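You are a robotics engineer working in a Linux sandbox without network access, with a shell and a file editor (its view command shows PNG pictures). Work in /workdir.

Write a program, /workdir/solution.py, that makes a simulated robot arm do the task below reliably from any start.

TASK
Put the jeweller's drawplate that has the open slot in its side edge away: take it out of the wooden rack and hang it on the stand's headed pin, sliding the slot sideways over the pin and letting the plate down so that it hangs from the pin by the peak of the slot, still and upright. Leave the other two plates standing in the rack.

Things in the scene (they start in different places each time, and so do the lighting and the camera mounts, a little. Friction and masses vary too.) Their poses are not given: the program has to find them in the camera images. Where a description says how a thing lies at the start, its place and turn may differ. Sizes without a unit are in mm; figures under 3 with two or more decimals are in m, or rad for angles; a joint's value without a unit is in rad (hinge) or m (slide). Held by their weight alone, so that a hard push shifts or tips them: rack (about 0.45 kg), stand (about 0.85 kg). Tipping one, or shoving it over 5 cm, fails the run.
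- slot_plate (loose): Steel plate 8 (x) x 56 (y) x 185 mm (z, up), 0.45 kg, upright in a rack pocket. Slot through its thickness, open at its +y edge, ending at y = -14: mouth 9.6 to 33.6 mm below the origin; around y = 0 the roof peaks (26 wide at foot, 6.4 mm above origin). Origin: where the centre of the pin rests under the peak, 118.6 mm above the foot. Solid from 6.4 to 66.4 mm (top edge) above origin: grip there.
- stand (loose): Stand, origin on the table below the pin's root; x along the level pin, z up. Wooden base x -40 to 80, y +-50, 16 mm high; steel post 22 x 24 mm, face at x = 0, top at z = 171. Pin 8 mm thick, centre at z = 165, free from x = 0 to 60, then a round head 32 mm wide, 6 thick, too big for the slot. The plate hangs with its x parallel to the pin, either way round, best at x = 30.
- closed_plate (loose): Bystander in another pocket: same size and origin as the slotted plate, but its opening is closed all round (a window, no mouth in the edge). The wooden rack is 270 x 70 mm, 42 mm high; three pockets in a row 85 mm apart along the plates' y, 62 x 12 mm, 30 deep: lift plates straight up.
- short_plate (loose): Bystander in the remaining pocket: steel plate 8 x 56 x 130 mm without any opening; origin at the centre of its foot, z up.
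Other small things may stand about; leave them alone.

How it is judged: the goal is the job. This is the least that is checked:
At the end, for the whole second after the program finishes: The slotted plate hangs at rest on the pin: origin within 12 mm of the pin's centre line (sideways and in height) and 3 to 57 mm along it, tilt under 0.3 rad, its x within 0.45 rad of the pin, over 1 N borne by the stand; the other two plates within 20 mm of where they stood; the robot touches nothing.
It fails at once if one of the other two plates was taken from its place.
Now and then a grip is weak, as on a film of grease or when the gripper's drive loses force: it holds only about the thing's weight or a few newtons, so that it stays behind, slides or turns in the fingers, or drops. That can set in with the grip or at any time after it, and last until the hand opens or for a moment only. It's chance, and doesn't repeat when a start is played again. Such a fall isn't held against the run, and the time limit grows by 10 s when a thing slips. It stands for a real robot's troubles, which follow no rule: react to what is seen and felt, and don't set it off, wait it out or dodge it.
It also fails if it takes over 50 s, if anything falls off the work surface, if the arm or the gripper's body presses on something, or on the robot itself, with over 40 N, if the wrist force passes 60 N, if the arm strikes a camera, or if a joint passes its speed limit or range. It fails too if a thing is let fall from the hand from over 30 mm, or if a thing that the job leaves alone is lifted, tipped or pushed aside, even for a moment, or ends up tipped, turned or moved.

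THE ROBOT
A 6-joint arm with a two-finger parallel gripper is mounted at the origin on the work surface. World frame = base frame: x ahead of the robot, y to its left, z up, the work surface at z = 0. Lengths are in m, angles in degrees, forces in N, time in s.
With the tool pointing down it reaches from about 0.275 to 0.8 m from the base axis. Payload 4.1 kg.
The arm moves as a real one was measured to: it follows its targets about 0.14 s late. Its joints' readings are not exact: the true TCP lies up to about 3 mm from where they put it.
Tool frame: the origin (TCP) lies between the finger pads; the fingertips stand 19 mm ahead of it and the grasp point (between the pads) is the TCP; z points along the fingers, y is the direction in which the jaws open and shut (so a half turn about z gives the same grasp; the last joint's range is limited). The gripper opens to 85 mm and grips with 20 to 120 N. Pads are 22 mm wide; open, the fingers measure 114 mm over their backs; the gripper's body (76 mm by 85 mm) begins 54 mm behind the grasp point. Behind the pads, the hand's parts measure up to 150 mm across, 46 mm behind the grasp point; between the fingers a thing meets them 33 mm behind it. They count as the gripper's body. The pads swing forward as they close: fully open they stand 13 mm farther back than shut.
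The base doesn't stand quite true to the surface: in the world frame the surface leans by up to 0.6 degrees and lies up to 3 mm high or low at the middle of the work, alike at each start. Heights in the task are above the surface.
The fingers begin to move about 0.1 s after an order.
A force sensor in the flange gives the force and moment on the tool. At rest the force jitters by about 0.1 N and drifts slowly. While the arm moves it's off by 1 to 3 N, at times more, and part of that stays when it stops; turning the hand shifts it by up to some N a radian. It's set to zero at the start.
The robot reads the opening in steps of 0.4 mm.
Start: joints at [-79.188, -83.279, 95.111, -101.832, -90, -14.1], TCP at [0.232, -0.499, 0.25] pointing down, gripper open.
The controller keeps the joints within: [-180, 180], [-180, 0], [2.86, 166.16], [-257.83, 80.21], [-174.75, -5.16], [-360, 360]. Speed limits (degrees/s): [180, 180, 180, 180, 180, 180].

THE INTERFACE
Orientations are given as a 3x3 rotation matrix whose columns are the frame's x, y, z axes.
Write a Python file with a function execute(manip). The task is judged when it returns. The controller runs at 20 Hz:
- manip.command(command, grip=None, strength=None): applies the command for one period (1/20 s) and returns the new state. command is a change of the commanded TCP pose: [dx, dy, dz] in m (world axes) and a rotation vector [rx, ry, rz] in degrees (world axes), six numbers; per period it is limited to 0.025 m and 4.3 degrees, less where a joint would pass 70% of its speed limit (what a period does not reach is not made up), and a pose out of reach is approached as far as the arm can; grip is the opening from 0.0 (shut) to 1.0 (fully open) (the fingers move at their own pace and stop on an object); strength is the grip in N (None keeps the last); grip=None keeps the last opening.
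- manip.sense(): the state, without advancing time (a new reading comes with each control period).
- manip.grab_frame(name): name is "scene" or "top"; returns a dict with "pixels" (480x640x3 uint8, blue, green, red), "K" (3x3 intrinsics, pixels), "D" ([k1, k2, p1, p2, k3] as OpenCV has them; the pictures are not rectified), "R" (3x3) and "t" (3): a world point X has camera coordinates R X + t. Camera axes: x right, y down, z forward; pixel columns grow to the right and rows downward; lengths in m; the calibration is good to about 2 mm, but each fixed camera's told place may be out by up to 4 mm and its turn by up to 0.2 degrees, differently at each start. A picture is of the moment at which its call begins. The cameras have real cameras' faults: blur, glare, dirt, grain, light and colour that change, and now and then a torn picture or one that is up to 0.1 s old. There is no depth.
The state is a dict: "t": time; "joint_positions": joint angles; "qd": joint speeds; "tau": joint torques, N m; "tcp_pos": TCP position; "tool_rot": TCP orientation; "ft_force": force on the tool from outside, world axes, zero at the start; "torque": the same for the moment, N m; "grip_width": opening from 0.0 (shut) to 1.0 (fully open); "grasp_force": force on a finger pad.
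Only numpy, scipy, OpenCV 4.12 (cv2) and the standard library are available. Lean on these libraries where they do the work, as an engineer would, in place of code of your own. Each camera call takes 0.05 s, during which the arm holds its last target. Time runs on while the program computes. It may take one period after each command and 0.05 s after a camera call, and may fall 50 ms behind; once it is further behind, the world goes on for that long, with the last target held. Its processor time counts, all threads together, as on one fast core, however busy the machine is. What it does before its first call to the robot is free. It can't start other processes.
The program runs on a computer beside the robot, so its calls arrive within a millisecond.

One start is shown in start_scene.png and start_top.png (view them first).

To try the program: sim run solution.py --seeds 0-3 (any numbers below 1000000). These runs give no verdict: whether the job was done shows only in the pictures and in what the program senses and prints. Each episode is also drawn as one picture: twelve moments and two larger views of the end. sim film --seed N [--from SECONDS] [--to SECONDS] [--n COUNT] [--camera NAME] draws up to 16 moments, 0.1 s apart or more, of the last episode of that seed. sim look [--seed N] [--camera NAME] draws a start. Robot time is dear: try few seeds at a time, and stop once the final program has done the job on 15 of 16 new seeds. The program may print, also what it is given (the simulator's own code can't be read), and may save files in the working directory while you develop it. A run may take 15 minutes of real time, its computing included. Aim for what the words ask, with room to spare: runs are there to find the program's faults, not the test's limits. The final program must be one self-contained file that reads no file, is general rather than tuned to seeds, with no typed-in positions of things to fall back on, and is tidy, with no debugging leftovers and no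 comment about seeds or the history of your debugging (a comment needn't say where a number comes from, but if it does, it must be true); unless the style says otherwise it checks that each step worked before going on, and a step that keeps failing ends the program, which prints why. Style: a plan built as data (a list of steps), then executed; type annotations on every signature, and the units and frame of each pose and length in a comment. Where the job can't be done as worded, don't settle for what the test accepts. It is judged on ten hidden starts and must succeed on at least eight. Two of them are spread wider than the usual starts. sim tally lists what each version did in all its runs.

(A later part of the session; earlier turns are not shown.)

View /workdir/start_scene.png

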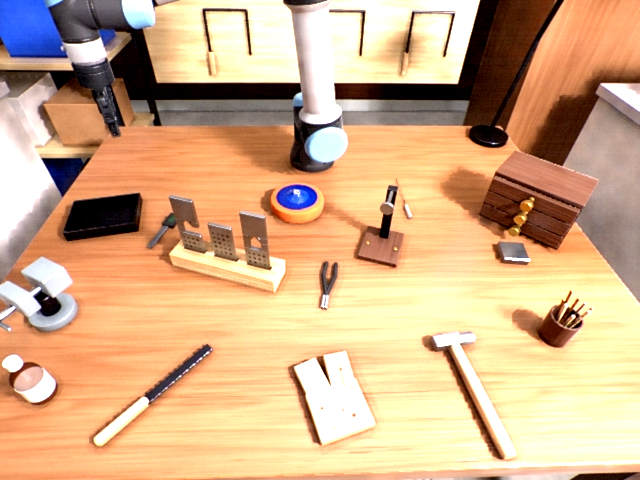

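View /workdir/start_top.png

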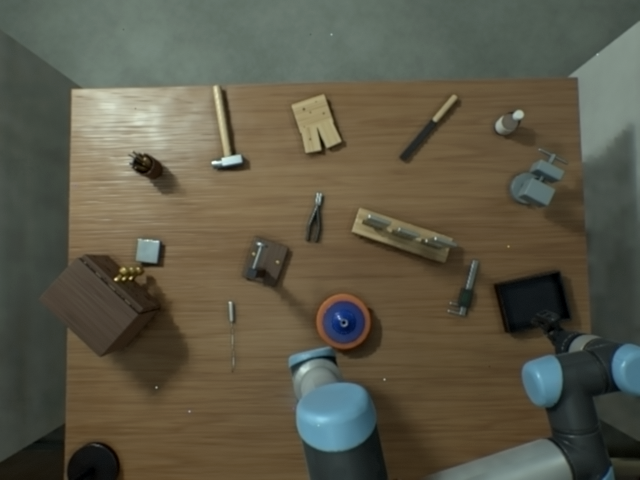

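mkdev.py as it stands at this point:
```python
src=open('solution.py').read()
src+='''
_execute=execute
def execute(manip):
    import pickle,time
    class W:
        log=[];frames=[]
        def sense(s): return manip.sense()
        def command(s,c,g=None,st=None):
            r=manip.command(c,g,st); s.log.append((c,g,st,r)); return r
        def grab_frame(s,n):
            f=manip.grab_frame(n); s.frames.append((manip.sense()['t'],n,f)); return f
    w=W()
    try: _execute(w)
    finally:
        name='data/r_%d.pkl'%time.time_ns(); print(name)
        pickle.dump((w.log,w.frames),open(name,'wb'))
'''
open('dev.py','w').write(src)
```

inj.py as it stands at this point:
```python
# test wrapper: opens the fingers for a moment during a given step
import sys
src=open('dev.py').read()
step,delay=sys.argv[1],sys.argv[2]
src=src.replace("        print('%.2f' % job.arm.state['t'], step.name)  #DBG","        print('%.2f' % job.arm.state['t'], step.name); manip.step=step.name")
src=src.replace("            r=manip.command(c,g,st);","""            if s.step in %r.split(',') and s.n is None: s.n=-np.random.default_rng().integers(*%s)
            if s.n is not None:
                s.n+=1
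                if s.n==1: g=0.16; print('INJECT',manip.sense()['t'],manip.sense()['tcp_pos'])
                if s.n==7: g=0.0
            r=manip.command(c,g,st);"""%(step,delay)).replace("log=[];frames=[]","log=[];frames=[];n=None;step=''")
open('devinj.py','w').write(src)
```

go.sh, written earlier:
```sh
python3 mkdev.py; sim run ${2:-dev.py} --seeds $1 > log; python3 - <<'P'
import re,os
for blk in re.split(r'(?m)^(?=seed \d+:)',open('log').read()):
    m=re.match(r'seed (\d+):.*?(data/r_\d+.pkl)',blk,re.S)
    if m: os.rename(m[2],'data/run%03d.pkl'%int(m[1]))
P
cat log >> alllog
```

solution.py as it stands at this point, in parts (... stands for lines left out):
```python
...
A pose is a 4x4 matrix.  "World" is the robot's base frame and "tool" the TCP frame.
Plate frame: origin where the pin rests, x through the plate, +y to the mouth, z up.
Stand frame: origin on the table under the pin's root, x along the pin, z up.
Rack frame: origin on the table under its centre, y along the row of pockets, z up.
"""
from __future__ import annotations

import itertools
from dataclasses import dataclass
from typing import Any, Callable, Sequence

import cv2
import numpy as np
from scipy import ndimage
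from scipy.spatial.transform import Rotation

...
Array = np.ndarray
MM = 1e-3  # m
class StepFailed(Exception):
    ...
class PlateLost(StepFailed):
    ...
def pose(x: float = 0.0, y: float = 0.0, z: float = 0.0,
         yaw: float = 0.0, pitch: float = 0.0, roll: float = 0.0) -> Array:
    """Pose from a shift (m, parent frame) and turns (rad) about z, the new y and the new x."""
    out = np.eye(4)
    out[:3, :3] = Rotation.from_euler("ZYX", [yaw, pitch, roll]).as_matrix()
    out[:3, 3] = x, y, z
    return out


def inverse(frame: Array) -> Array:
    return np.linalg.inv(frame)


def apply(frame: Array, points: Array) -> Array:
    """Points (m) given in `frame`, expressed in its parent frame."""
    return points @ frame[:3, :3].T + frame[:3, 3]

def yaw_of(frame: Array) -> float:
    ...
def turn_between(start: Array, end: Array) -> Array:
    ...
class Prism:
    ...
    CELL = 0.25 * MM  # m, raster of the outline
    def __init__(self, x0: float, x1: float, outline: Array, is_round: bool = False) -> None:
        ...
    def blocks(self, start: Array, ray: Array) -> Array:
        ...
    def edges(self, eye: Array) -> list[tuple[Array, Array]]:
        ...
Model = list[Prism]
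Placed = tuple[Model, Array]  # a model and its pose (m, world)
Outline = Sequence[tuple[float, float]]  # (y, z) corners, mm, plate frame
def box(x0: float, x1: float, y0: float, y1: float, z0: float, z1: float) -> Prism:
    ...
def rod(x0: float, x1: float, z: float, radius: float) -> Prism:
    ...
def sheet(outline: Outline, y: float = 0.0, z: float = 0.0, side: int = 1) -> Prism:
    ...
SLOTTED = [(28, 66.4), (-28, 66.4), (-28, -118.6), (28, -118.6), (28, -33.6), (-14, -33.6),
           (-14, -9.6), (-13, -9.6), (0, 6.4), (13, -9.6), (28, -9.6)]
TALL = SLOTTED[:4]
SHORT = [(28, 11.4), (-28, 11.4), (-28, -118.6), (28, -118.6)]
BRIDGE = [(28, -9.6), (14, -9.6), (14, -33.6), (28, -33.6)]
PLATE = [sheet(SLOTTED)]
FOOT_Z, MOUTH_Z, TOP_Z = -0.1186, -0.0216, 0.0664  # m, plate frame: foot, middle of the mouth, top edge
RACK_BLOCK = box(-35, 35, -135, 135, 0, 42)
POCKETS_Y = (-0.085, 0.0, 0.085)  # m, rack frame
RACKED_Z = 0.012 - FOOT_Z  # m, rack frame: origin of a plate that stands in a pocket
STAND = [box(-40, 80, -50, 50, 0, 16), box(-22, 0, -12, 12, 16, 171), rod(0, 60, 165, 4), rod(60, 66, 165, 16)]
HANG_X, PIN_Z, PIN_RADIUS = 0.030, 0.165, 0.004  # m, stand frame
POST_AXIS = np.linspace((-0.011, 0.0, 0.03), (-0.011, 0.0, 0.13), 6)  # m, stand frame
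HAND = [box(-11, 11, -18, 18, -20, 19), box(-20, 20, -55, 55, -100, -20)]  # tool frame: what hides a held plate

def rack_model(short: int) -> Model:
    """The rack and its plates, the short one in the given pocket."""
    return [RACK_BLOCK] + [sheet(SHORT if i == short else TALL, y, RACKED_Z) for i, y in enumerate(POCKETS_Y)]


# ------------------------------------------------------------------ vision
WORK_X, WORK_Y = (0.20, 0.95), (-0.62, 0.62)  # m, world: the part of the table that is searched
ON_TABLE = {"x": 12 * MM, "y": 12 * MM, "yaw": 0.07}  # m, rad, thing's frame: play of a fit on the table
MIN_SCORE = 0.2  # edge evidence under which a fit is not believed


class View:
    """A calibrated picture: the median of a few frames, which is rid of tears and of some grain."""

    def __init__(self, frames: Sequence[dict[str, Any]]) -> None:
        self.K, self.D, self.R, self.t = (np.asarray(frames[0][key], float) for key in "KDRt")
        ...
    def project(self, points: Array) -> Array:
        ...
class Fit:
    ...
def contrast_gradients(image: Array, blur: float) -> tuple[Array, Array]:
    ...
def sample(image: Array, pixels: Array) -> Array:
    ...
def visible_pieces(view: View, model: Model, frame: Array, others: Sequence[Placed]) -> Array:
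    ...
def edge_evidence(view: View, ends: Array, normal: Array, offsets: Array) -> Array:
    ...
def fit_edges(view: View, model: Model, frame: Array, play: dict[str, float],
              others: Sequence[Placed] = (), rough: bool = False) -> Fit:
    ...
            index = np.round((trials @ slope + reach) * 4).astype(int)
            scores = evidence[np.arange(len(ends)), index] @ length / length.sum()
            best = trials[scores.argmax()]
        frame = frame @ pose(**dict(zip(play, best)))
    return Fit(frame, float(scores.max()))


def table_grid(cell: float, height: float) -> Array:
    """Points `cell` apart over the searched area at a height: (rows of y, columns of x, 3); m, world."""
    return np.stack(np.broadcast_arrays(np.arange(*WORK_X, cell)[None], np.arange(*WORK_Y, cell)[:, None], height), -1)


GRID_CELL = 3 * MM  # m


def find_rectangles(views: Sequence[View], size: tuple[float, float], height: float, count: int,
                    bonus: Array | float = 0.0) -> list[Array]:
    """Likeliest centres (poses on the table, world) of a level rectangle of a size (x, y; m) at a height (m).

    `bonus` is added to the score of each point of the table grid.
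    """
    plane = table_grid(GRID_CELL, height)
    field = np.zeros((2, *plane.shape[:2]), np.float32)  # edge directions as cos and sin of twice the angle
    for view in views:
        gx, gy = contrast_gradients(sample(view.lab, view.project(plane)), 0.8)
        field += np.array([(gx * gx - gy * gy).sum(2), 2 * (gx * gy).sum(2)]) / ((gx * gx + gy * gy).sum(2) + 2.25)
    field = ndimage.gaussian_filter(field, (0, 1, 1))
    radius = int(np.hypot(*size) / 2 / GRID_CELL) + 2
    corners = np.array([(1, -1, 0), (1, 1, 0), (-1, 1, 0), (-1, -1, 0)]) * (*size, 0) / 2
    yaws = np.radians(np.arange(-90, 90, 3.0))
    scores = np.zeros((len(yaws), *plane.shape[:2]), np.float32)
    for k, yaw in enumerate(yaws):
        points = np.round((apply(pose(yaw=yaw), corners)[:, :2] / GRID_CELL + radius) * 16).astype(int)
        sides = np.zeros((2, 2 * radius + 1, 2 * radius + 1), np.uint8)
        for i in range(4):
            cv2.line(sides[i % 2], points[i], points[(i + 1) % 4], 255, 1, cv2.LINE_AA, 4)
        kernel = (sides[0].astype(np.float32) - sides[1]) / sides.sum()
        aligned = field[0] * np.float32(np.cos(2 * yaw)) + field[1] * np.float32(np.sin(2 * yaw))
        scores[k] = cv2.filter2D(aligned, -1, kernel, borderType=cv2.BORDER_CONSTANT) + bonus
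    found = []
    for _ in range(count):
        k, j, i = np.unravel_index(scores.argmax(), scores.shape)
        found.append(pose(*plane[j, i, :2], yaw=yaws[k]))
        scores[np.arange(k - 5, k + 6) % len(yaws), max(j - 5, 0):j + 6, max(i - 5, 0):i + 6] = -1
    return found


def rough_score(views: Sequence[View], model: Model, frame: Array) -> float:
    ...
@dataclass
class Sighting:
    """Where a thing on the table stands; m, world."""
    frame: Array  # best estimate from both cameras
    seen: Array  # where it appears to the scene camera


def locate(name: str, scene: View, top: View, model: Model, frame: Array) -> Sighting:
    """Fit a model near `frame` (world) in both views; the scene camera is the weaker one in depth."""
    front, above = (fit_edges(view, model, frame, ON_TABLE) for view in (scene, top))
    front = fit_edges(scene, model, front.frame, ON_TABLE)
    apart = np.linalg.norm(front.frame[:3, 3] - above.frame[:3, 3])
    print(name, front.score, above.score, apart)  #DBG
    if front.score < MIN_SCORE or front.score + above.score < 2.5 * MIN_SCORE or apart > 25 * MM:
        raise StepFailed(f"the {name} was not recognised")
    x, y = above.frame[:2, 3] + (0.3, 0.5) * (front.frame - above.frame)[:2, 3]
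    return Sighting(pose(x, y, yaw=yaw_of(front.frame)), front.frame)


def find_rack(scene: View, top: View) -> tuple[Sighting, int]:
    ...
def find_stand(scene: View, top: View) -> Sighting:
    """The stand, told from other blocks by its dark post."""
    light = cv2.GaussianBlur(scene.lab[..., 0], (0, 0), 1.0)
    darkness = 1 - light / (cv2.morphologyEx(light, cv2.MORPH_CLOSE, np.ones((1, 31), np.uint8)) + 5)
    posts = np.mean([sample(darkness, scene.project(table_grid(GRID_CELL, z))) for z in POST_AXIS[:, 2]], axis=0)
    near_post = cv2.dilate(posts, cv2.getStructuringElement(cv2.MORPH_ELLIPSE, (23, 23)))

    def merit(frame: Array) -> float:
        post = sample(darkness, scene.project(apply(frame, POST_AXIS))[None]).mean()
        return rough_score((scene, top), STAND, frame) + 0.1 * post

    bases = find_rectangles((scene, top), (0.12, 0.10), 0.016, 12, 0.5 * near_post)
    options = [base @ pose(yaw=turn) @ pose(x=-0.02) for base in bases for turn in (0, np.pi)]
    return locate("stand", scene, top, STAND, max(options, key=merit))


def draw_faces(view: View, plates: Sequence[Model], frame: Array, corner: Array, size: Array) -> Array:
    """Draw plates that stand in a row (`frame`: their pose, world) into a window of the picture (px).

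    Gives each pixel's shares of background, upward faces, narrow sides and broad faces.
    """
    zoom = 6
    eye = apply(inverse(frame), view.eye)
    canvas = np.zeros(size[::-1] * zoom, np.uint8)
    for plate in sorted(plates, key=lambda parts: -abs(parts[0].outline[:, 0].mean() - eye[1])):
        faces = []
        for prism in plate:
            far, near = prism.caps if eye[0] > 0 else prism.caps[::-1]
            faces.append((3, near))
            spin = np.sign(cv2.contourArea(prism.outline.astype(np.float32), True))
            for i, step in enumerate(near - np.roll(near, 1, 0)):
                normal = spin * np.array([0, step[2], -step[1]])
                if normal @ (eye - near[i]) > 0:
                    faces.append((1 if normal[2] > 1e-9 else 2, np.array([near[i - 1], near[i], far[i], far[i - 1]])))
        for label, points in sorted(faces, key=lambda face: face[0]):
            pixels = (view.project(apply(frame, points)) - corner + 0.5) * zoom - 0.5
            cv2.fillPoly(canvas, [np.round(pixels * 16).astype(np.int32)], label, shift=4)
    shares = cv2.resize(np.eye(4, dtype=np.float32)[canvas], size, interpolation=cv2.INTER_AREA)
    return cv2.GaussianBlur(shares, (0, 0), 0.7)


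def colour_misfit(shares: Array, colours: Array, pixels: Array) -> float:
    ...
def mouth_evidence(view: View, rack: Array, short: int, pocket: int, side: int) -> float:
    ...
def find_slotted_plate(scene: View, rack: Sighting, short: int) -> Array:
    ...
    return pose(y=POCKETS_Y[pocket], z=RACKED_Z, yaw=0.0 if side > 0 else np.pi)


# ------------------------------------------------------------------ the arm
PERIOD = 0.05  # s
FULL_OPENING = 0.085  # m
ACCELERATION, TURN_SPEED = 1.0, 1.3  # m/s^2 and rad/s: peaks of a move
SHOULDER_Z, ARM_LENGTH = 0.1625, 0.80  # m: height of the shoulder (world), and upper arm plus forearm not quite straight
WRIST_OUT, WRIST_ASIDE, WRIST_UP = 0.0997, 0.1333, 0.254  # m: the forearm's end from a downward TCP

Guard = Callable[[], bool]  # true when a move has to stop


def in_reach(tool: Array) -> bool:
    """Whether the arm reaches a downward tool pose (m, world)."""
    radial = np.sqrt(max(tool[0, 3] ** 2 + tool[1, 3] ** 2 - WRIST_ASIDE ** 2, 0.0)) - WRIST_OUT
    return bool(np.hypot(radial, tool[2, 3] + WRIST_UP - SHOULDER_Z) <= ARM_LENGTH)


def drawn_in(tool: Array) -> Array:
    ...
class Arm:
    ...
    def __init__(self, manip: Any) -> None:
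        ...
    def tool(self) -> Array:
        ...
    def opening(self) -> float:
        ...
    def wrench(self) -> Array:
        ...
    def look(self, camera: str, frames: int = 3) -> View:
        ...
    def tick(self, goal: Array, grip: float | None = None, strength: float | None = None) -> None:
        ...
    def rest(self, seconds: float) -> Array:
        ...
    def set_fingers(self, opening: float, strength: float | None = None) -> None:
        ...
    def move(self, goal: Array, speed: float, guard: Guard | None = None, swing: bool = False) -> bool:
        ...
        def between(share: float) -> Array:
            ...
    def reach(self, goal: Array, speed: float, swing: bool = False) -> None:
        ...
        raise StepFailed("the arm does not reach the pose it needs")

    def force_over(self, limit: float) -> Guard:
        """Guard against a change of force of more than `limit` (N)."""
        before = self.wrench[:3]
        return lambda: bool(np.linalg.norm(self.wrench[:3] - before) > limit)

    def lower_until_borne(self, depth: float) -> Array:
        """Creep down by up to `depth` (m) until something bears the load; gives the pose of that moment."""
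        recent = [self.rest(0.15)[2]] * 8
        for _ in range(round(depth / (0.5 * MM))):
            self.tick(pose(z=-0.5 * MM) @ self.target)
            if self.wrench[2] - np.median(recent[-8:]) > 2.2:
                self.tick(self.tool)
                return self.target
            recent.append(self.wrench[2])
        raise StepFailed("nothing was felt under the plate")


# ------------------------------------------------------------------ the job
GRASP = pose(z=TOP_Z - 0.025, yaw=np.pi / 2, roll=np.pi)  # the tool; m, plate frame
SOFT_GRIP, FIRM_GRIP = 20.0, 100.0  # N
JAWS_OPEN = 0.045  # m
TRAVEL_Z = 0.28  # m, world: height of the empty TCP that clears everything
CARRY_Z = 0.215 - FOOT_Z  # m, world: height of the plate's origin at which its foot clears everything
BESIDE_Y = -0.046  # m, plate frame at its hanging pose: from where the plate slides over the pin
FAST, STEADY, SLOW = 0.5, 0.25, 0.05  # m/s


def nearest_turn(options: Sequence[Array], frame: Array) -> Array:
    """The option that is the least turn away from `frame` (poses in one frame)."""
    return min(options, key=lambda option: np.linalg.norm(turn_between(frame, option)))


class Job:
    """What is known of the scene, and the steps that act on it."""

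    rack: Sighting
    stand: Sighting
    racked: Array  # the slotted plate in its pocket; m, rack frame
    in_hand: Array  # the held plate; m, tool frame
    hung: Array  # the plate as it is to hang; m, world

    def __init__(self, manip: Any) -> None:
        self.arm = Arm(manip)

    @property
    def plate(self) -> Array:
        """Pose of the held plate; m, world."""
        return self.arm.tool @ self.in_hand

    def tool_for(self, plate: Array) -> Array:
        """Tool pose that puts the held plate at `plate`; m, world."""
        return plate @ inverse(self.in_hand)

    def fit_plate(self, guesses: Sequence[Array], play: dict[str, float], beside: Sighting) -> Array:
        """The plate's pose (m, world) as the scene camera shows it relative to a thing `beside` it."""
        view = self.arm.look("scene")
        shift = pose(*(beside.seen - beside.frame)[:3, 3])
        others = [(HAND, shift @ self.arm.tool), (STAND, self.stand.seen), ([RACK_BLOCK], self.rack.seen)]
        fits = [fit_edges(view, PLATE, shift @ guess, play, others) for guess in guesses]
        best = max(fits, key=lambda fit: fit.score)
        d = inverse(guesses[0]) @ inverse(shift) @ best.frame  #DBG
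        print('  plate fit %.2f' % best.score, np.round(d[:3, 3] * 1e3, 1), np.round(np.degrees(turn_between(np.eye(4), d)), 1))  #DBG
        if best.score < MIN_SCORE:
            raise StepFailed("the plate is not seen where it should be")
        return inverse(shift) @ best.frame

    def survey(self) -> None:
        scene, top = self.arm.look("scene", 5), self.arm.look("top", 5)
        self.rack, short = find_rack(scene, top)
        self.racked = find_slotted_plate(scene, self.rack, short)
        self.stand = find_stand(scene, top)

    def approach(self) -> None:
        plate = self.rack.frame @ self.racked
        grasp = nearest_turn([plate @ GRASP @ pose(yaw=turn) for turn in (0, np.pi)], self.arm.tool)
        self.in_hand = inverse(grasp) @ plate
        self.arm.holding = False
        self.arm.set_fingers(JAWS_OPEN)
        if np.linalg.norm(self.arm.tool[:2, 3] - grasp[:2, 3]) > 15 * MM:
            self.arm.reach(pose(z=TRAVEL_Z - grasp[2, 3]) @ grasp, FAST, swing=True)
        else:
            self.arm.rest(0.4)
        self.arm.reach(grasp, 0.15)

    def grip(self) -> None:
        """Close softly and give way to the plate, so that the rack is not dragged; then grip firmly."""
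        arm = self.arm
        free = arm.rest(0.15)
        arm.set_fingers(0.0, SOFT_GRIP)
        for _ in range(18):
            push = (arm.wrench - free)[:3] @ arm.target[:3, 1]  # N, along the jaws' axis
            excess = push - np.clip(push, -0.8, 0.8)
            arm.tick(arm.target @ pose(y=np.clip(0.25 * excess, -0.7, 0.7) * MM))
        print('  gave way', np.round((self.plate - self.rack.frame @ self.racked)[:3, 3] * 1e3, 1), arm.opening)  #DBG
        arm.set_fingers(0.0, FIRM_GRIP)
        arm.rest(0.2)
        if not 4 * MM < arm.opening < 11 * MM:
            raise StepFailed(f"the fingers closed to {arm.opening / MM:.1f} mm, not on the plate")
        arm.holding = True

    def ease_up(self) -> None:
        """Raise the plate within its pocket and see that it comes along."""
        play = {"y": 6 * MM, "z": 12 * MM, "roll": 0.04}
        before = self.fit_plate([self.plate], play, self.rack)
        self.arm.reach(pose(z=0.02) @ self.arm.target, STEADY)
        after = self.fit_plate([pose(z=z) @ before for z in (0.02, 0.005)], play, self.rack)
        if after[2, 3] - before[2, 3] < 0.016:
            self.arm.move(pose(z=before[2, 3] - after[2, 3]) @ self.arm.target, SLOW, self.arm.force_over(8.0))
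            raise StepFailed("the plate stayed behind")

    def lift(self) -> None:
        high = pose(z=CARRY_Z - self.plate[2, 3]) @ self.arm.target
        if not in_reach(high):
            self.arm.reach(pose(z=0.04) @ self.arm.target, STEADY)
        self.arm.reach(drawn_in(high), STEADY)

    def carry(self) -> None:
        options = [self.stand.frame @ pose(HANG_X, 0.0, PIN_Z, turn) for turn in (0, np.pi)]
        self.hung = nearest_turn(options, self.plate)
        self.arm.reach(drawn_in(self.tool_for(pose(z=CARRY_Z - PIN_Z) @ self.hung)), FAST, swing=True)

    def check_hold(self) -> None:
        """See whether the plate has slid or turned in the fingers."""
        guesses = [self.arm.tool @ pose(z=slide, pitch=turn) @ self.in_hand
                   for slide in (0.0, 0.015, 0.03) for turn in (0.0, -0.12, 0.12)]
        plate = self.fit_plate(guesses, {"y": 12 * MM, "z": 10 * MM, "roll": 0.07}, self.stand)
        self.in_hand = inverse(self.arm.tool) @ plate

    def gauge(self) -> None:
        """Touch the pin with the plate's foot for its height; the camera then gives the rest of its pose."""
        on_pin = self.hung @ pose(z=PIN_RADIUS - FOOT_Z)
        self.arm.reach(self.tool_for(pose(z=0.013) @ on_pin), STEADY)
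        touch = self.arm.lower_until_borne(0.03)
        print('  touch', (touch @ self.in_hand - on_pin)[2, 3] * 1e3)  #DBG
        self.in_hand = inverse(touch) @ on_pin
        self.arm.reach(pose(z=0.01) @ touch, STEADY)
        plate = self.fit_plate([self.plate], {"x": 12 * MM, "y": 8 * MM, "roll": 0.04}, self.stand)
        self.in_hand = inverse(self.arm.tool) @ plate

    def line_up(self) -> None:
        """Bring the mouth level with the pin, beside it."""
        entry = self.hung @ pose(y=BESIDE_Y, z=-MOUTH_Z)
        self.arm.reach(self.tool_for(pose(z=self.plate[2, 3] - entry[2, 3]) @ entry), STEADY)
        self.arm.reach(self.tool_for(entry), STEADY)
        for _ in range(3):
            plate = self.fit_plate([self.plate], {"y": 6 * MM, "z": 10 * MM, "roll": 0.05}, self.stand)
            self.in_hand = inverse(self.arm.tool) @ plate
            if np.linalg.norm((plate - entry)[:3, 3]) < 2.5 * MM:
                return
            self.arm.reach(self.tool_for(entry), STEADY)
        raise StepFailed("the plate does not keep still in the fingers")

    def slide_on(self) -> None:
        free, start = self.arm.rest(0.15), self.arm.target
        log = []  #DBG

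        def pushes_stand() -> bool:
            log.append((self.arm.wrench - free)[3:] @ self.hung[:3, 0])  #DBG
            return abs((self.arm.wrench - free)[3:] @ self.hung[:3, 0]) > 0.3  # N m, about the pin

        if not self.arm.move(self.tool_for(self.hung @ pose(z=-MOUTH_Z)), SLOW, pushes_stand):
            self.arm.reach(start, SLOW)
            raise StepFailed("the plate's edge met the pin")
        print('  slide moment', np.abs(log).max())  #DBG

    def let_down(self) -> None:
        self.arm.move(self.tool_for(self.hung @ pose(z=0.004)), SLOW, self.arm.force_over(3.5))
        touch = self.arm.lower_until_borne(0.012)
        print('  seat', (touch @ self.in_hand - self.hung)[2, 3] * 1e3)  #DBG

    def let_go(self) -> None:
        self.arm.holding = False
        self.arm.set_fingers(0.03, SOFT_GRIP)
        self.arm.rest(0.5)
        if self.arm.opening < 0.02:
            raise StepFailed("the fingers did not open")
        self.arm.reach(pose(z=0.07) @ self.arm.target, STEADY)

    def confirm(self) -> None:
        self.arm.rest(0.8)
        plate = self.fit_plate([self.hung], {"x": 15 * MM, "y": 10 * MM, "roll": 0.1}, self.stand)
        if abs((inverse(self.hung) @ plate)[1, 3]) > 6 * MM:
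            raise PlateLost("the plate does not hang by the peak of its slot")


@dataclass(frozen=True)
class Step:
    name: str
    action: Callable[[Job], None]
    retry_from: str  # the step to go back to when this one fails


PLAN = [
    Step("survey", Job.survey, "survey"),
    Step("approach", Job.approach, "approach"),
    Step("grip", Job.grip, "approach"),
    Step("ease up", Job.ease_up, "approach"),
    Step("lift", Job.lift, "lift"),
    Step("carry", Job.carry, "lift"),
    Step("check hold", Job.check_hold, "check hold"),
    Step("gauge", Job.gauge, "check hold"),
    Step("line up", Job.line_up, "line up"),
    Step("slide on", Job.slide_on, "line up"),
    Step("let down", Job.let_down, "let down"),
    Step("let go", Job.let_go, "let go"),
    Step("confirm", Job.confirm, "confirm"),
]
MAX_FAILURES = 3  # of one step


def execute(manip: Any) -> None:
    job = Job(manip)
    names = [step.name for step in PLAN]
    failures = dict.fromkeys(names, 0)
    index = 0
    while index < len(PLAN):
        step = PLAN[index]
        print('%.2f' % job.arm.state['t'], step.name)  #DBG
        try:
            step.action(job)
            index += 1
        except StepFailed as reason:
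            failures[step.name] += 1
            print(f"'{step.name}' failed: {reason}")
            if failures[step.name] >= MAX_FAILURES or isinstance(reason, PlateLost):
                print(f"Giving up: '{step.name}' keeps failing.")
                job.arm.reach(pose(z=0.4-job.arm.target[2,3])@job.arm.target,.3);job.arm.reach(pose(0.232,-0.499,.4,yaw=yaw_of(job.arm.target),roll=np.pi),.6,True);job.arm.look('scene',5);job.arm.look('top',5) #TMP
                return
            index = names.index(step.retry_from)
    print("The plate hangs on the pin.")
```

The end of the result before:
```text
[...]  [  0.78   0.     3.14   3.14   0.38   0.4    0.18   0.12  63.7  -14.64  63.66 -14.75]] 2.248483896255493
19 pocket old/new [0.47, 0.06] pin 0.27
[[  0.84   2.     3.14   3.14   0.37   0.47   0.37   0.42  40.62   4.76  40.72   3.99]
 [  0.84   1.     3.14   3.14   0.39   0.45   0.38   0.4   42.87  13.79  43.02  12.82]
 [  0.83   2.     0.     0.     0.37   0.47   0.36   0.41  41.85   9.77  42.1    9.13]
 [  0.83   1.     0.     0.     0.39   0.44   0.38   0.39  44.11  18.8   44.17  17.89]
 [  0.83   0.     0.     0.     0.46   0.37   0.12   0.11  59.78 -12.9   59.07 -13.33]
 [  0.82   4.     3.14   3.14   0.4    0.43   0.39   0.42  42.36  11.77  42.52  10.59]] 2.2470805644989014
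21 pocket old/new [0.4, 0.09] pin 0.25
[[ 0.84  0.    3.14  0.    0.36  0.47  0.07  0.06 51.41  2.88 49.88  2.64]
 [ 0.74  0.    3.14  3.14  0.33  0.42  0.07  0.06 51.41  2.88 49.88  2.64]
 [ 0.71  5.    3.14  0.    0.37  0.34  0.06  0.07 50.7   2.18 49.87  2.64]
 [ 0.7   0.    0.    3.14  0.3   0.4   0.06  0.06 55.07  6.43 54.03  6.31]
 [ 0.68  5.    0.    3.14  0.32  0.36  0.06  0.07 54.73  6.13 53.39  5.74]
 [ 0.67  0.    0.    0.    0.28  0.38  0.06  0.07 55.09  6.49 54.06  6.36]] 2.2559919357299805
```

```bash
cd /workdir; python3 - <<'E'
s=open('solution.py').read()
head=s[:s.index('# ------------------------------------------------------------------ the job')]
head=head.replace('''WORK_X, WORK_Y = (0.20, 0.95), (-0.62, 0.62)  # m, world: the part of the table that is searched
''','''WORK_X, WORK_Y = (0.20, 0.95), (-0.62, 0.62)  # m, world: the part of the table that is searched
GRID_CELL = 3 * MM  # m, step of that search
''').replace('''GRID_CELL = 3 * MM  # m


''','').replace('''def table_grid(cell: float, height: float) -> Array:
    """Points `cell` apart over the searched area at a height: (rows of y, columns of x, 3); m, world."""
    return np.stack(np.broadcast_arrays(np.arange(*WORK_X, cell)[None], np.arange(*WORK_Y, cell)[:, None], height), -1)
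''','''def table_grid(height: float) -> Array:
    """Points over the searched area at a height: (rows of y, columns of x, 3); m, world."""
    xs, ys = np.arange(*WORK_X, GRID_CELL), np.arange(*WORK_Y, GRID_CELL)
    return np.stack(np.broadcast_arrays(xs[None], ys[:, None], height), -1)
''').replace('table_grid(GRID_CELL, ','table_grid(')
head=head.replace('''MIN_SCORE = 0.2  # edge evidence under which a fit is not believed
''','''LYING = {"y": 12 * MM, "z": 12 * MM, "roll": 0.07}  # the same for a plate that lies flat
MIN_SCORE = 0.2  # edge evidence under which a fit is not believed
MIN_GAIN = 0.08  # the same for the evidence that was not yet there in the first pictures
''')
head=head.replace('''def inverse(frame: Array) -> Array:
''','''def inverse(frame: Array) -> Array:
    """Pose (m) of the parent frame in `frame`."""
''')
head=head.replace('''def table_grid(''','''def score_at(view: View, model: Model, frame: Array, others: Sequence[Placed]) -> float:
    """Edge evidence for a model just where `frame` (m, world) has it."""
    return fit_edges(view, model, frame, {"y": 0.0}, others, rough=True).score


def table_grid(''')
head=head.replace('''def draw_faces(''','''def find_lying_plate(views: Sequence[View], first: Sequence[View], others: Sequence[Placed]) -> Array | None:
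    """Pose (m, world) of the slotted plate where it lies flat in `views` but did not in `first` (scene, top)."""
    def gain(frame: Array) -> float:
        fits = [fit_edges(view, PLATE, frame, LYING, others, rough=True) for view in views]
        return float(np.mean([fit.score - score_at(old, PLATE, fit.frame, others) for fit, old in zip(fits, first)]))

    def laid(centre: Array, heading: float = 0.0, flip: float = 0.0) -> Array:
        return centre @ pose(z=4 * MM, yaw=heading, pitch=np.pi / 2) @ pose(z=-(TOP_Z + FOOT_Z) / 2, yaw=flip)

    centre = max(find_rectangles(views, (0.185, 0.056), 0.008, 10), key=lambda place: gain(laid(place)))
    options = [[fit_edges(view, PLATE, laid(centre, *turns), LYING, others) for view in views]
               for turns in itertools.product((0, np.pi), repeat=2)]
    front, above = max(options, key=lambda fits: fits[0].score + fits[1].score)
    print('  lying', [round(a.score + b.score, 2) for a, b in options], gain(above.frame), above.frame[:3, 3], above.frame[:2, 2])  #DBG
    if gain(above.frame) < 2.5 * MIN_GAIN:
        return None
    return pose(*fused(front.frame, above.frame) - above.frame[:2, 3]) @ above.frame


def draw_faces(''')
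head=head.replace('''def locate(name: str, scene: View, top: View, model: Model, frame: Array) -> Sighting:
    """Fit a model near `frame` (world) in both views; the scene camera is the weaker one in depth."""''','''def fused(front: Array, above: Array) -> Array:
    """Place (x, y; m, world) from a thing's poses to the scene camera, which is weak in depth, and the top one."""
    return above[:2, 3] + (0.3, 0.5) * (front - above)[:2, 3]


def locate(name: str, scene: View, top: View, model: Model, frame: Array) -> Sighting:
    """Fit a model near `frame` (on the table; m, world) in both views."""''').replace('''    x, y = above.frame[:2, 3] + (0.3, 0.5) * (front.frame - above.frame)[:2, 3]
    return Sighting(pose(x, y, yaw=yaw_of(front.frame)), front.frame)''','''    return Sighting(pose(*fused(front.frame, above.frame), yaw=yaw_of(front.frame)), front.frame)''')
head=head.replace('''    """Whether the arm reaches a downward tool pose (m, world)."""
    radial = np.sqrt(max(tool[0, 3] ** 2 + tool[1, 3] ** 2 - WRIST_ASIDE ** 2, 0.0)) - WRIST_OUT
    return bool(np.hypot(radial, tool[2, 3] + WRIST_UP - SHOULDER_Z) <= ARM_LENGTH)''','''    """Whether the arm is long enough for a tool pose (m, world) that points more or less down."""
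    x, y, z = tool[:3, 3] - WRIST_BACK * tool[:3, 2]
    radial = np.sqrt(max(x * x + y * y - WRIST_ASIDE ** 2, 0.0)) - WRIST_OUT
    return bool(np.hypot(radial, z - SHOULDER_Z) <= ARM_LENGTH)''').replace('''WRIST_OUT, WRIST_ASIDE, WRIST_UP = 0.0997, 0.1333, 0.254  # m: the forearm's end from a downward TCP''','''WRIST_OUT, WRIST_ASIDE, WRIST_BACK = 0.0997, 0.1333, 0.254  # m: the wrist's three offsets, from forearm to TCP''').replace('''SHOULDER_Z, ARM_LENGTH = 0.1625, 0.80  # m: height of the shoulder (world), and upper arm plus forearm not quite straight''','''SHOULDER_Z = 0.1625  # m, world
ARM_LENGTH = 0.80  # m: upper arm and forearm, not quite straight''')
head=head.replace('''    def lower_until_borne(self, depth: float) -> Array:
        """Creep down by up to `depth` (m) until something bears the load; gives the pose of that moment."""''','''    def lower_until_borne(self, depth: float) -> Array | None:
        """Creep down by up to `depth` (m) until something bears a load; gives the pose of that moment, if any."""''').replace('''        raise StepFailed("nothing was felt under the plate")
''','''        return None
''')
head=head.replace('''    def lower_until_borne(''','''    def rise_to(self, height: float, speed: float) -> None:
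        """Go straight up (m/s) to a height of the TCP (m, world), or as near to that as the arm reaches."""
        if height > self.target[2, 3] + MM:
            self.reach(drawn_in(pose(z=height - self.target[2, 3]) @ self.target), speed)

    def lower_until_borne(''')
tail='''# ------------------------------------------------------------------ the job
@dataclass(frozen=True)
class Hold:
    """A way to hold the plate."""
    tool: Array  # pose of the tool; m, plate frame
    gap: float  # m, between the pads when they hold the plate
    clear: float  # m, between the pads when they pass it
    pivot: str  # the turn (plate frame) that only the pads' friction prevents


# From above by the broad faces; and, for a plate that lies flat with its x up, aslant by the two edges.
BY_FACES = Hold(pose(z=TOP_Z - 0.025, yaw=np.pi / 2, roll=np.pi), 0.008, 0.045, "roll")
BY_EDGES = Hold(pose(x=-0.003, z=0.030, pitch=np.radians(-130)) @ pose(x=-0.011, z=-0.0145), 0.056, 0.074, "pitch")
PAD_SWING = 0.0055  # m, tool frame: a little more than the pads advance as they close on the edges
SOFT_GRIP, FIRM_GRIP = 20.0, 110.0  # N
TRAVEL_Z = 0.28  # m, world: height at which the empty TCP clears everything
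CARRY_Z = 0.235 - FOOT_Z  # m, world: height of the plate's origin at which its foot clears everything
ENTRY = pose(y=-0.046, z=-MOUTH_Z)  # the plate beside the pin, mouth level with it; m, frame of the hanging plate
FAST, STEADY, SLOW = 0.5, 0.25, 0.05  # m/s


def nearest_turn(options: Sequence[Array], frame: Array) -> Array:
    """The option that is the least turn away from `frame` (poses in one frame)."""
    return min(options, key=lambda option: np.linalg.norm(turn_between(frame, option)))


def upright(tool: Array) -> Array:
    """A tool pose (m, world) turned to point straight down."""
    out = tool.copy()
    out[:3, :3] = Rotation.align_vectors([0, 0, -1], tool[:3, 2])[0].as_matrix() @ tool[:3, :3]
    return out


class Job:
    """What is known of the scene, and the steps that act on it."""

    first: tuple[View, View]  # scene and top pictures from before anything was moved
    rack: Sighting
    short: int  # pocket of the short plate
    stand: Sighting
    racked: Array  # the slotted plate in its pocket; m, rack frame
    lying: Array  # the slotted plate where it fell, x up; m, world
    mirror: Array  # half turn or none: the plate's own frame in `lying`
    hold: Hold
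    in_hand: Array  # the held plate; m, tool frame
    hung: Array  # the plate as it is to hang; m, world

    def __init__(self, manip: Any) -> None:
        self.arm = Arm(manip)
        self.home = self.arm.tool  # m, world: a tool pose that leaves the cameras a free view

    @property
    def plate(self) -> Array:
        """Pose of the held plate; m, world."""
        return self.arm.tool @ self.in_hand

    @property
    def furniture(self) -> list[Placed]:
        """The things besides the hand that may hide the slotted plate."""
        plates = rack_model(self.short)[1:]
        others = [plate for plate, y in zip(plates, POCKETS_Y) if y != self.racked[1, 3]]
        return [(STAND, self.stand.seen), ([RACK_BLOCK, *others], self.rack.seen)]

    def tool_for(self, plate: Array) -> Array:
        """Tool pose that puts the held plate at `plate`; m, world."""
        return plate @ inverse(self.in_hand)

    def fit_plate(self, view: View, guesses: Sequence[Array], play: dict[str, float], beside: Sighting) -> Fit:
        """Fit the plate near the guesses (m, world), less the scene camera's error at a thing `beside` it."""
        error = pose(*(beside.seen - beside.frame)[:3, 3])
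        others = [(HAND, error @ self.arm.tool), *self.furniture]
        best = max((fit_edges(view, PLATE, error @ guess, play, others) for guess in guesses),
                   key=lambda fit: fit.score)
        d = inverse(guesses[0]) @ inverse(error) @ best.frame  #DBG
        print('  plate fit %.2f/%.2f' % (best.score, score_at(self.first[0], PLATE, best.frame, others)), np.round(d[:3, 3] * 1e3, 1), np.round(np.degrees(turn_between(np.eye(4), d)), 1))  #DBG
        return Fit(inverse(error) @ best.frame, best.score)

    def measure_hold(self, guesses: Sequence[Array], play: dict[str, float]) -> None:
        """Update where the plate sits in the hand near the stand; a poor picture changes nothing."""
        fit = self.fit_plate(self.arm.look("scene"), guesses, play, self.stand)
        if fit.score >= MIN_SCORE:
            self.in_hand = inverse(self.arm.tool) @ fit.frame

    def hangs(self, scene: View) -> bool:
        """Whether the picture shows the plate hanging from the pin by the peak of its slot."""
        guesses = [self.hung @ pose(x=x) for x in (0.0, -0.015, 0.015)]
        fit = self.fit_plate(scene, guesses, {"x": 10 * MM, "y": 10 * MM, "roll": 0.1}, self.stand)
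        seen = pose(*(self.stand.seen - self.stand.frame)[:3, 3]) @ fit.frame
        gain = fit.score - score_at(self.first[0], PLATE, seen, self.furniture)
        return fit.score >= MIN_SCORE and gain >= MIN_GAIN and abs((inverse(self.hung) @ fit.frame)[1, 3]) < 7 * MM

    def choose_hang(self) -> None:
        """Choose which way round the plate is to hang."""
        options = [self.stand.frame @ pose(HANG_X, 0.0, PIN_Z, turn) for turn in (0, np.pi)]
        if self.hold is BY_EDGES:  # the slanting hand has to be on the robot's side of the plate
            self.hung = max(options, key=lambda hung: self.tool_for(hung)[:2, 2] @ hung[:2, 3])
            return
        others = np.array([(0, y, 0) for y in POCKETS_Y if y != self.racked[1, 3]])  # m, rack frame
        others = apply(self.rack.frame, others)[:, :2]
        roomy = [hung for hung in options if np.linalg.norm(others - (hung @ ENTRY)[:2, 3], axis=1).min() > 0.075]
        self.hung = nearest_turn(roomy or options, self.plate)

    # ---- looking
    def survey(self) -> str:
        self.first = self.arm.look("scene", 5), self.arm.look("top", 5)
        self.rack, self.short = find_rack(*self.first)
        self.racked = find_slotted_plate(self.first[0], self.rack, self.short)
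        self.stand = find_stand(*self.first)
        return "in the rack"

    def stand_back(self) -> None:
        self.arm.holding = False
        self.arm.set_fingers(self.hold.clear)
        self.arm.rest(0.3)
        self.arm.rise_to(TRAVEL_Z + 0.04, STEADY)
        self.arm.reach(pose(z=0.07) @ self.home, FAST, swing=True)

    def search(self) -> str:
        """Find the plate after it has left the fingers; it may have shifted the rack or the stand."""
        views = self.arm.look("scene"), self.arm.look("top")
        self.rack = locate("rack", *views, [RACK_BLOCK], self.rack.frame)
        self.stand = locate("stand", *views, STAND, self.stand.frame)
        lying = find_lying_plate(views, self.first, self.furniture)
        if lying is not None:
            self.mirror = pose(yaw=0.0 if lying[2, 0] > 0 else np.pi)
            self.lying = lying @ self.mirror
            return "on the table"
        pocket = self.fit_plate(views[0], [self.rack.frame @ self.racked], {"x": 6 * MM, "y": 4 * MM}, self.rack)
        if pocket.score >= MIN_SCORE:
            return "in the rack"
        self.hung = nearest_turn([self.stand.frame @ pose(HANG_X, 0.0, PIN_Z, t) for t in (0, np.pi)], self.hung)
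        if self.hangs(views[0]):
            return "on the pin"
        raise StepFailed("the plate is not in its pocket, on the pin or flat on the table")

    # ---- taking the plate
    def approach(self, plate: Array, grasp: Array, hold: Hold, above: float) -> None:
        """Bring the open hand to `above` (m) over the tool pose `grasp` of a plate (m, world)."""
        self.hold, self.in_hand = hold, inverse(grasp) @ plate
        self.choose_hang()
        self.arm.holding = False
        self.arm.set_fingers(hold.clear)
        if np.linalg.norm(self.arm.tool[:2, 3] - grasp[:2, 3]) > 20 * MM:
            self.arm.reach(pose(z=TRAVEL_Z - grasp[2, 3]) @ grasp, FAST, swing=True)
        else:
            self.arm.rest(0.4)
        self.arm.reach(pose(z=above) @ grasp, 0.2)

    def approach_rack(self) -> None:
        plate = self.rack.frame @ self.racked
        grasp = nearest_turn([plate @ BY_FACES.tool @ pose(yaw=turn) for turn in (0, np.pi)], self.arm.tool)
        self.approach(plate, grasp, BY_FACES, 0.0)

    def approach_table(self) -> None:
        """Straddle the lying plate, feel for the table with the fingertips and rise just clear of it."""
        grasp = nearest_turn([self.lying @ BY_EDGES.tool @ pose(yaw=turn) for turn in (0, np.pi)], self.arm.tool)
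        self.approach(self.lying @ self.mirror, grasp, BY_EDGES, 0.006)
        touch = self.arm.lower_until_borne(0.02)
        if touch is None:
            raise StepFailed("the fingertips did not find the table")
        print('  table', (touch - grasp)[2, 3] * 1e3)  #DBG
        self.arm.reach(pose(z=-PAD_SWING * touch[2, 2]) @ touch, SLOW)

    def grip(self) -> None:
        """Close softly and give way to the plate, so that nothing is dragged; then grip firmly."""
        arm = self.arm
        free = arm.rest(0.15)
        arm.set_fingers(0.0, SOFT_GRIP)
        for _ in range(16):
            push = (arm.wrench - free)[:3] @ arm.target[:3, 1]  # N, along the jaws' axis
            excess = push - np.clip(push, -0.8, 0.8)
            arm.tick(arm.target @ pose(y=np.clip(0.25 * excess, -0.7, 0.7) * MM))
        arm.set_fingers(0.0, FIRM_GRIP)
        arm.rest(0.2)
        print('  grip', arm.opening, arm.state["grasp_force"], arm.wrench - free)  #DBG
        if abs(arm.opening - self.hold.gap) > 4 * MM:
            raise StepFailed(f"the fingers closed to {arm.opening / MM:.1f} mm, not on the plate")
        if arm.state["grasp_force"] < FIRM_GRIP / 2:
            raise StepFailed(f"the grip is weak, {arm.state['grasp_force']:.0f} N")
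        arm.holding = True

    def ease_up(self) -> None:
        """Raise the plate within its pocket and see that it comes along."""
        rise = 0.02  # m
        before = self.fit_plate(self.arm.look("scene"), [self.plate], {"x": 8 * MM, "y": 5 * MM}, self.rack)
        self.arm.reach(pose(z=rise) @ self.arm.target, STEADY)
        after = self.fit_plate(self.arm.look("scene"), [pose(z=rise / 2) @ before.frame], {"z": 14 * MM}, self.rack)
        risen = (after.frame - before.frame)[2, 3]
        if min(before.score, after.score) >= MIN_SCORE and risen < rise - 7 * MM:
            self.arm.move(pose(z=-max(risen, 0.0)) @ self.arm.target, SLOW, self.arm.force_over(8.0))
            raise StepFailed("the plate stayed behind")

    def lift(self) -> None:
        height = CARRY_Z + self.hold.tool[2, 3]  # m, world: of the TCP
        if not in_reach(pose(z=height - self.arm.target[2, 3]) @ self.arm.target):
            self.arm.rise_to(TRAVEL_Z - 0.05, STEADY)  # out of the pocket before the hand draws in
        self.arm.rise_to(height, STEADY)

    # ---- hanging the plate
    def carry(self) -> None:
        over_pin = drawn_in(self.tool_for(pose(z=CARRY_Z - PIN_Z) @ self.hung))
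        if self.hold is BY_EDGES:  # the hand turns about its own axis only while it points down
            self.arm.reach(upright(self.arm.target), FAST)
            self.arm.reach(drawn_in(upright(over_pin)), FAST, swing=True)
        self.arm.reach(over_pin, FAST, swing=True)

    def check_hold(self) -> None:
        """See how far the plate has slid or turned in the fingers."""
        pads = pose(z=self.hold.tool[2, 3])  # m, plate frame
        guesses = [self.plate @ pads @ pose(**{self.hold.pivot: turn}) @ pose(z=-slide) @ inverse(pads)
                   for slide in (0.0, 0.015, 0.03) for turn in (0.0, -0.12, 0.12)]
        self.measure_hold(guesses, {"y": 16 * MM, "z": 10 * MM, self.hold.pivot: 0.07})

    def gauge(self) -> None:
        """Touch the pin with the plate's foot for its height; the camera then gives the rest of its pose."""
        on_pin = self.hung @ pose(z=PIN_RADIUS - FOOT_Z)
        self.arm.reach(self.tool_for(pose(z=0.014) @ on_pin), STEADY)
        touch = self.arm.lower_until_borne(0.03)
        if touch is None:
            raise StepFailed("the plate's foot did not find the pin")
        print('  touch', (touch @ self.in_hand - on_pin)[2, 3] * 1e3)  #DBG
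        self.in_hand = inverse(touch) @ on_pin
        self.arm.reach(pose(z=0.01) @ touch, STEADY)
        self.measure_hold([self.plate], {"x": 12 * MM, "y": 8 * MM, self.hold.pivot: 0.04})

    def go_beside(self) -> None:
        entry = self.hung @ ENTRY
        self.arm.reach(self.tool_for(pose(z=(self.plate - entry)[2, 3]) @ entry), STEADY)
        self.arm.reach(self.tool_for(entry), STEADY)

    def line_up(self) -> None:
        """See that the mouth is level with the pin, and correct it if not."""
        entry = self.hung @ ENTRY
        for _ in range(3):
            guesses = [pose(z=-slide) @ self.plate for slide in (0.0, 0.012, 0.024)]
            self.measure_hold(guesses, {"y": 6 * MM, "z": 8 * MM, self.hold.pivot: 0.05})
            if np.linalg.norm((self.plate - entry)[:3, 3]) < 3 * MM:
                return
            self.arm.reach(self.tool_for(entry), STEADY)
        raise StepFailed("the plate does not keep still in the fingers")

    def slide_on(self) -> None:
        """Slide the slot over the pin, feeling for the slight push that would tip the stand."""
        free, start = self.arm.rest(0.15), self.arm.target
        log = []  #DBG

        def pushes_stand() -> bool:
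            log.append(np.linalg.norm((self.arm.wrench - free)[3:]))  #DBG
            return bool(np.linalg.norm((self.arm.wrench - free)[3:]) > 0.3)  # N m

        if not self.arm.move(self.tool_for(self.hung @ pose(z=-MOUTH_Z)), SLOW, pushes_stand):
            self.arm.reach(start, SLOW)
            raise StepFailed("the plate met the pin on its way in")
        print('  slide moment', np.abs(log).max())  #DBG

    def let_down(self) -> None:
        """Lower the plate until the pin bears it under the peak of the slot."""
        free = self.arm.rest(0.15)
        self.arm.move(self.tool_for(self.hung @ pose(z=0.004)), SLOW, self.arm.force_over(4.0))
        borne = self.arm.rest(0.1)[2] - free[2] > 3.0 or self.arm.lower_until_borne(0.012) is not None
        print('  seat', borne, (self.plate - self.hung)[2, 3] * 1e3)  #DBG
        if not borne or abs((self.plate - self.hung)[2, 3]) > 5 * MM:
            self.measure_hold([self.plate, self.hung], {"y": 10 * MM, "z": 12 * MM})
            if np.linalg.norm((self.plate - self.hung)[:3, 3]) > 5 * MM:
                raise StepFailed("the pin is not under the peak of the slot")

    def let_go(self) -> None:
        self.arm.holding = False
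        self.arm.set_fingers(self.hold.gap + 0.022, SOFT_GRIP)
        self.arm.rest(0.5)
        if self.arm.opening < self.hold.gap + 0.012:
            raise StepFailed("the fingers did not open")
        self.arm.reach(self.arm.target @ pose(z=-0.07), STEADY)

    def confirm(self) -> None:
        self.arm.rest(1.0)
        if not self.hangs(self.arm.look("scene")):
            raise PlateLost("the plate is not seen hanging on the pin")


# ------------------------------------------------------------------ the plan
@dataclass(frozen=True)
class Step:
    name: str
    action: Callable[[Job], str | None]  # may name the plan to go on with
    retry_from: str  # the step to go back to when this one fails


HANGING = [
    Step("lift", Job.lift, "lift"),
    Step("carry", Job.carry, "lift"),
    Step("check hold", Job.check_hold, "check hold"),
    Step("gauge", Job.gauge, "lift"),
    Step("go beside", Job.go_beside, "lift"),
    Step("line up", Job.line_up, "line up"),
    Step("slide on", Job.slide_on, "line up"),
    Step("let down", Job.let_down, "let down"),
    Step("let go", Job.let_go, "let go"),
    Step("confirm", Job.confirm, "confirm"),
]
# One list of steps for each place where the plate can be.
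PLANS = {
    "not yet seen": [Step("survey", Job.survey, "survey")],
    "in the rack": [
        Step("approach", Job.approach_rack, "approach"),
        Step("grip", Job.grip, "approach"),
        Step("ease up", Job.ease_up, "approach"),
        *HANGING,
    ],
    "lost": [
        Step("stand back", Job.stand_back, "stand back"),
        Step("search", Job.search, "search"),
    ],
    "on the table": [
        Step("straddle", Job.approach_table, "straddle"),
        Step("grip", Job.grip, "straddle"),
        *HANGING,
    ],
    "on the pin": [],
}
MAX_FAILURES = 4  # of one step


def execute(manip: Any) -> None:
    job = Job(manip)
    failures: Counter[str] = Counter()
    plan, index = PLANS["not yet seen"], 0
    while index < len(plan):
        step = plan[index]
        print('%.2f' % job.arm.state['t'], step.name)  #DBG
        try:
            place = step.action(job)
            plan, index = (plan, index + 1) if place is None else (PLANS[place], 0)
        except StepFailed as reason:
            failures[step.name] += 1
            print(f"Step '{step.name}' failed: {reason}.")
            if failures[step.name] >= MAX_FAILURES:
                print(f"Giving up: '{step.name}' keeps failing.")
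                return
            if isinstance(reason, PlateLost):
                plan, index = PLANS["lost"], 0
            else:
                index = [other.name for other in plan].index(step.retry_from)
    print("The plate hangs on the pin.")
'''
head=head.replace("import itertools\n","import itertools\nfrom collections import Counter\n")
open('solution.py','w').write(head+tail)
E
cat > show.sh <<'E'
grep -vE "mouth|data/|drawn|printed" log | sed -E 's/(\.[0-9]{2,3})[0-9]+/\1/g; s/peaks.*limit\)://' | tr -s ' ' | tr '\n' '|' | sed 's/seed /\n\nseed /g; s/plate fit/F/g'; echo
E
python3 -c "
from solution import *
np.set_printoptions(precision=3,suppress=True)
T=BY_EDGES.tool;print(T); print(apply(T,np.array([[.011,0,.0145],[-.011,0,.0145]])))"
python3 mkdev.py; python3 inj.py carry "(3,25)"; bash go.sh 17-18 devinj.py; bash show.sh
```

```text
[[-0.643  0.    -0.766  0.015]
 [ 0.     1.     0.     0.   ]
 [ 0.766  0.    -0.643  0.031]
 [ 0.     0.     0.     1.   ]]
[[-0.003  0.     0.03 ]
 [ 0.011  0.     0.013]]


seed 17: ran (32.22 s, 4.22 s of it while the program computed)| {'wrist_N': 18.41, 'joint_speed': 0.47}| 0.00 survey| rack 0.374 0.394 0.007| stand 0.347 0.252 0.009| 0.00 approach| 6.82 grip| grip 0.006 107.880 [ 0.338 0.048 1.753 0.010 -0.063 0.002 ]| 8.07 ease up| F 0.32/0.31 [-1.9 0.2 0. ] [0. 0. 0.]| F 0.30/0.19 [-0. 0. 8.8] [0. 0. 0.]| 8.82 lift| 10.52 carry| INJECT 11.616 [0.594 0.106 0.394]| Step 'carry' failed: the plate slipped out of the fingers.| 12.12 stand back| 15.37 search| rack 0.377 0.516 0.007| stand 0.345 0.246 0.009| lying [0.71, 0.75, 0.89, 0.8] 0.399 [0.432 0.000 0.00 ] [-0.784 -0.620]| 15.37 straddle| table -4.490| Step 'straddle' failed: the hand met something on its way.| 22.68 straddle| table -4.491| Step 'straddle' failed: the hand met something on its way.| 25.43 straddle| table -4.488| Step 'straddle' failed: the hand met something on its way.| 28.18 straddle| table -4.488| Step 'straddle' failed: the hand met something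 on its way.| Giving up: 'straddle' keeps failing.|

seed 18: ran (31.66 s, 4.81 s of it while the program computed)| {'wrist_N': 17.31, 'joint_speed': 0.49}| 0.00 survey| rack 0.471 0.382 0.000| stand 0.380 0.288 0.001| 0.00 approach| 8.33 grip| grip 0.006 107.871 [-0.005 0.024 1.744 0.145 -0.062 -0.029]| 9.58 ease up| F 0.38/0.42 [-0.4 1.3 0. ] [-0. 0. -0.]| F 0.39/0.27 [0. 0. 9.6] [-0. 0. -0.]| 10.33 lift| 12.03 carry| INJECT 13.083 [ 0.567 -0.173 0.394]| Step 'carry' failed: the plate slipped out of the fingers.| 13.58 stand back| 15.63 search| rack 0.438 0.462 0.001| stand 0.374 0.272 0.008| lying [0.71, 0.78, 0.94, 0.81] 0.427 [ 0.445 -0.065 0.00 ] [-0.662 0.748]| 15.63 straddle| table -3.526| Step 'straddle' failed: the hand met something on its way.| 22.56 straddle| table -3.524| Step 'straddle' failed: the hand met something on its way.| 25.16 straddle| table -3.524| Step 'straddle' failed: the hand met something on its way.| 27.76 straddle| table -3.530| Step 'straddle' failed: the hand met something on its way.| Giving up: 'straddle' keeps failing.|2 run|
```

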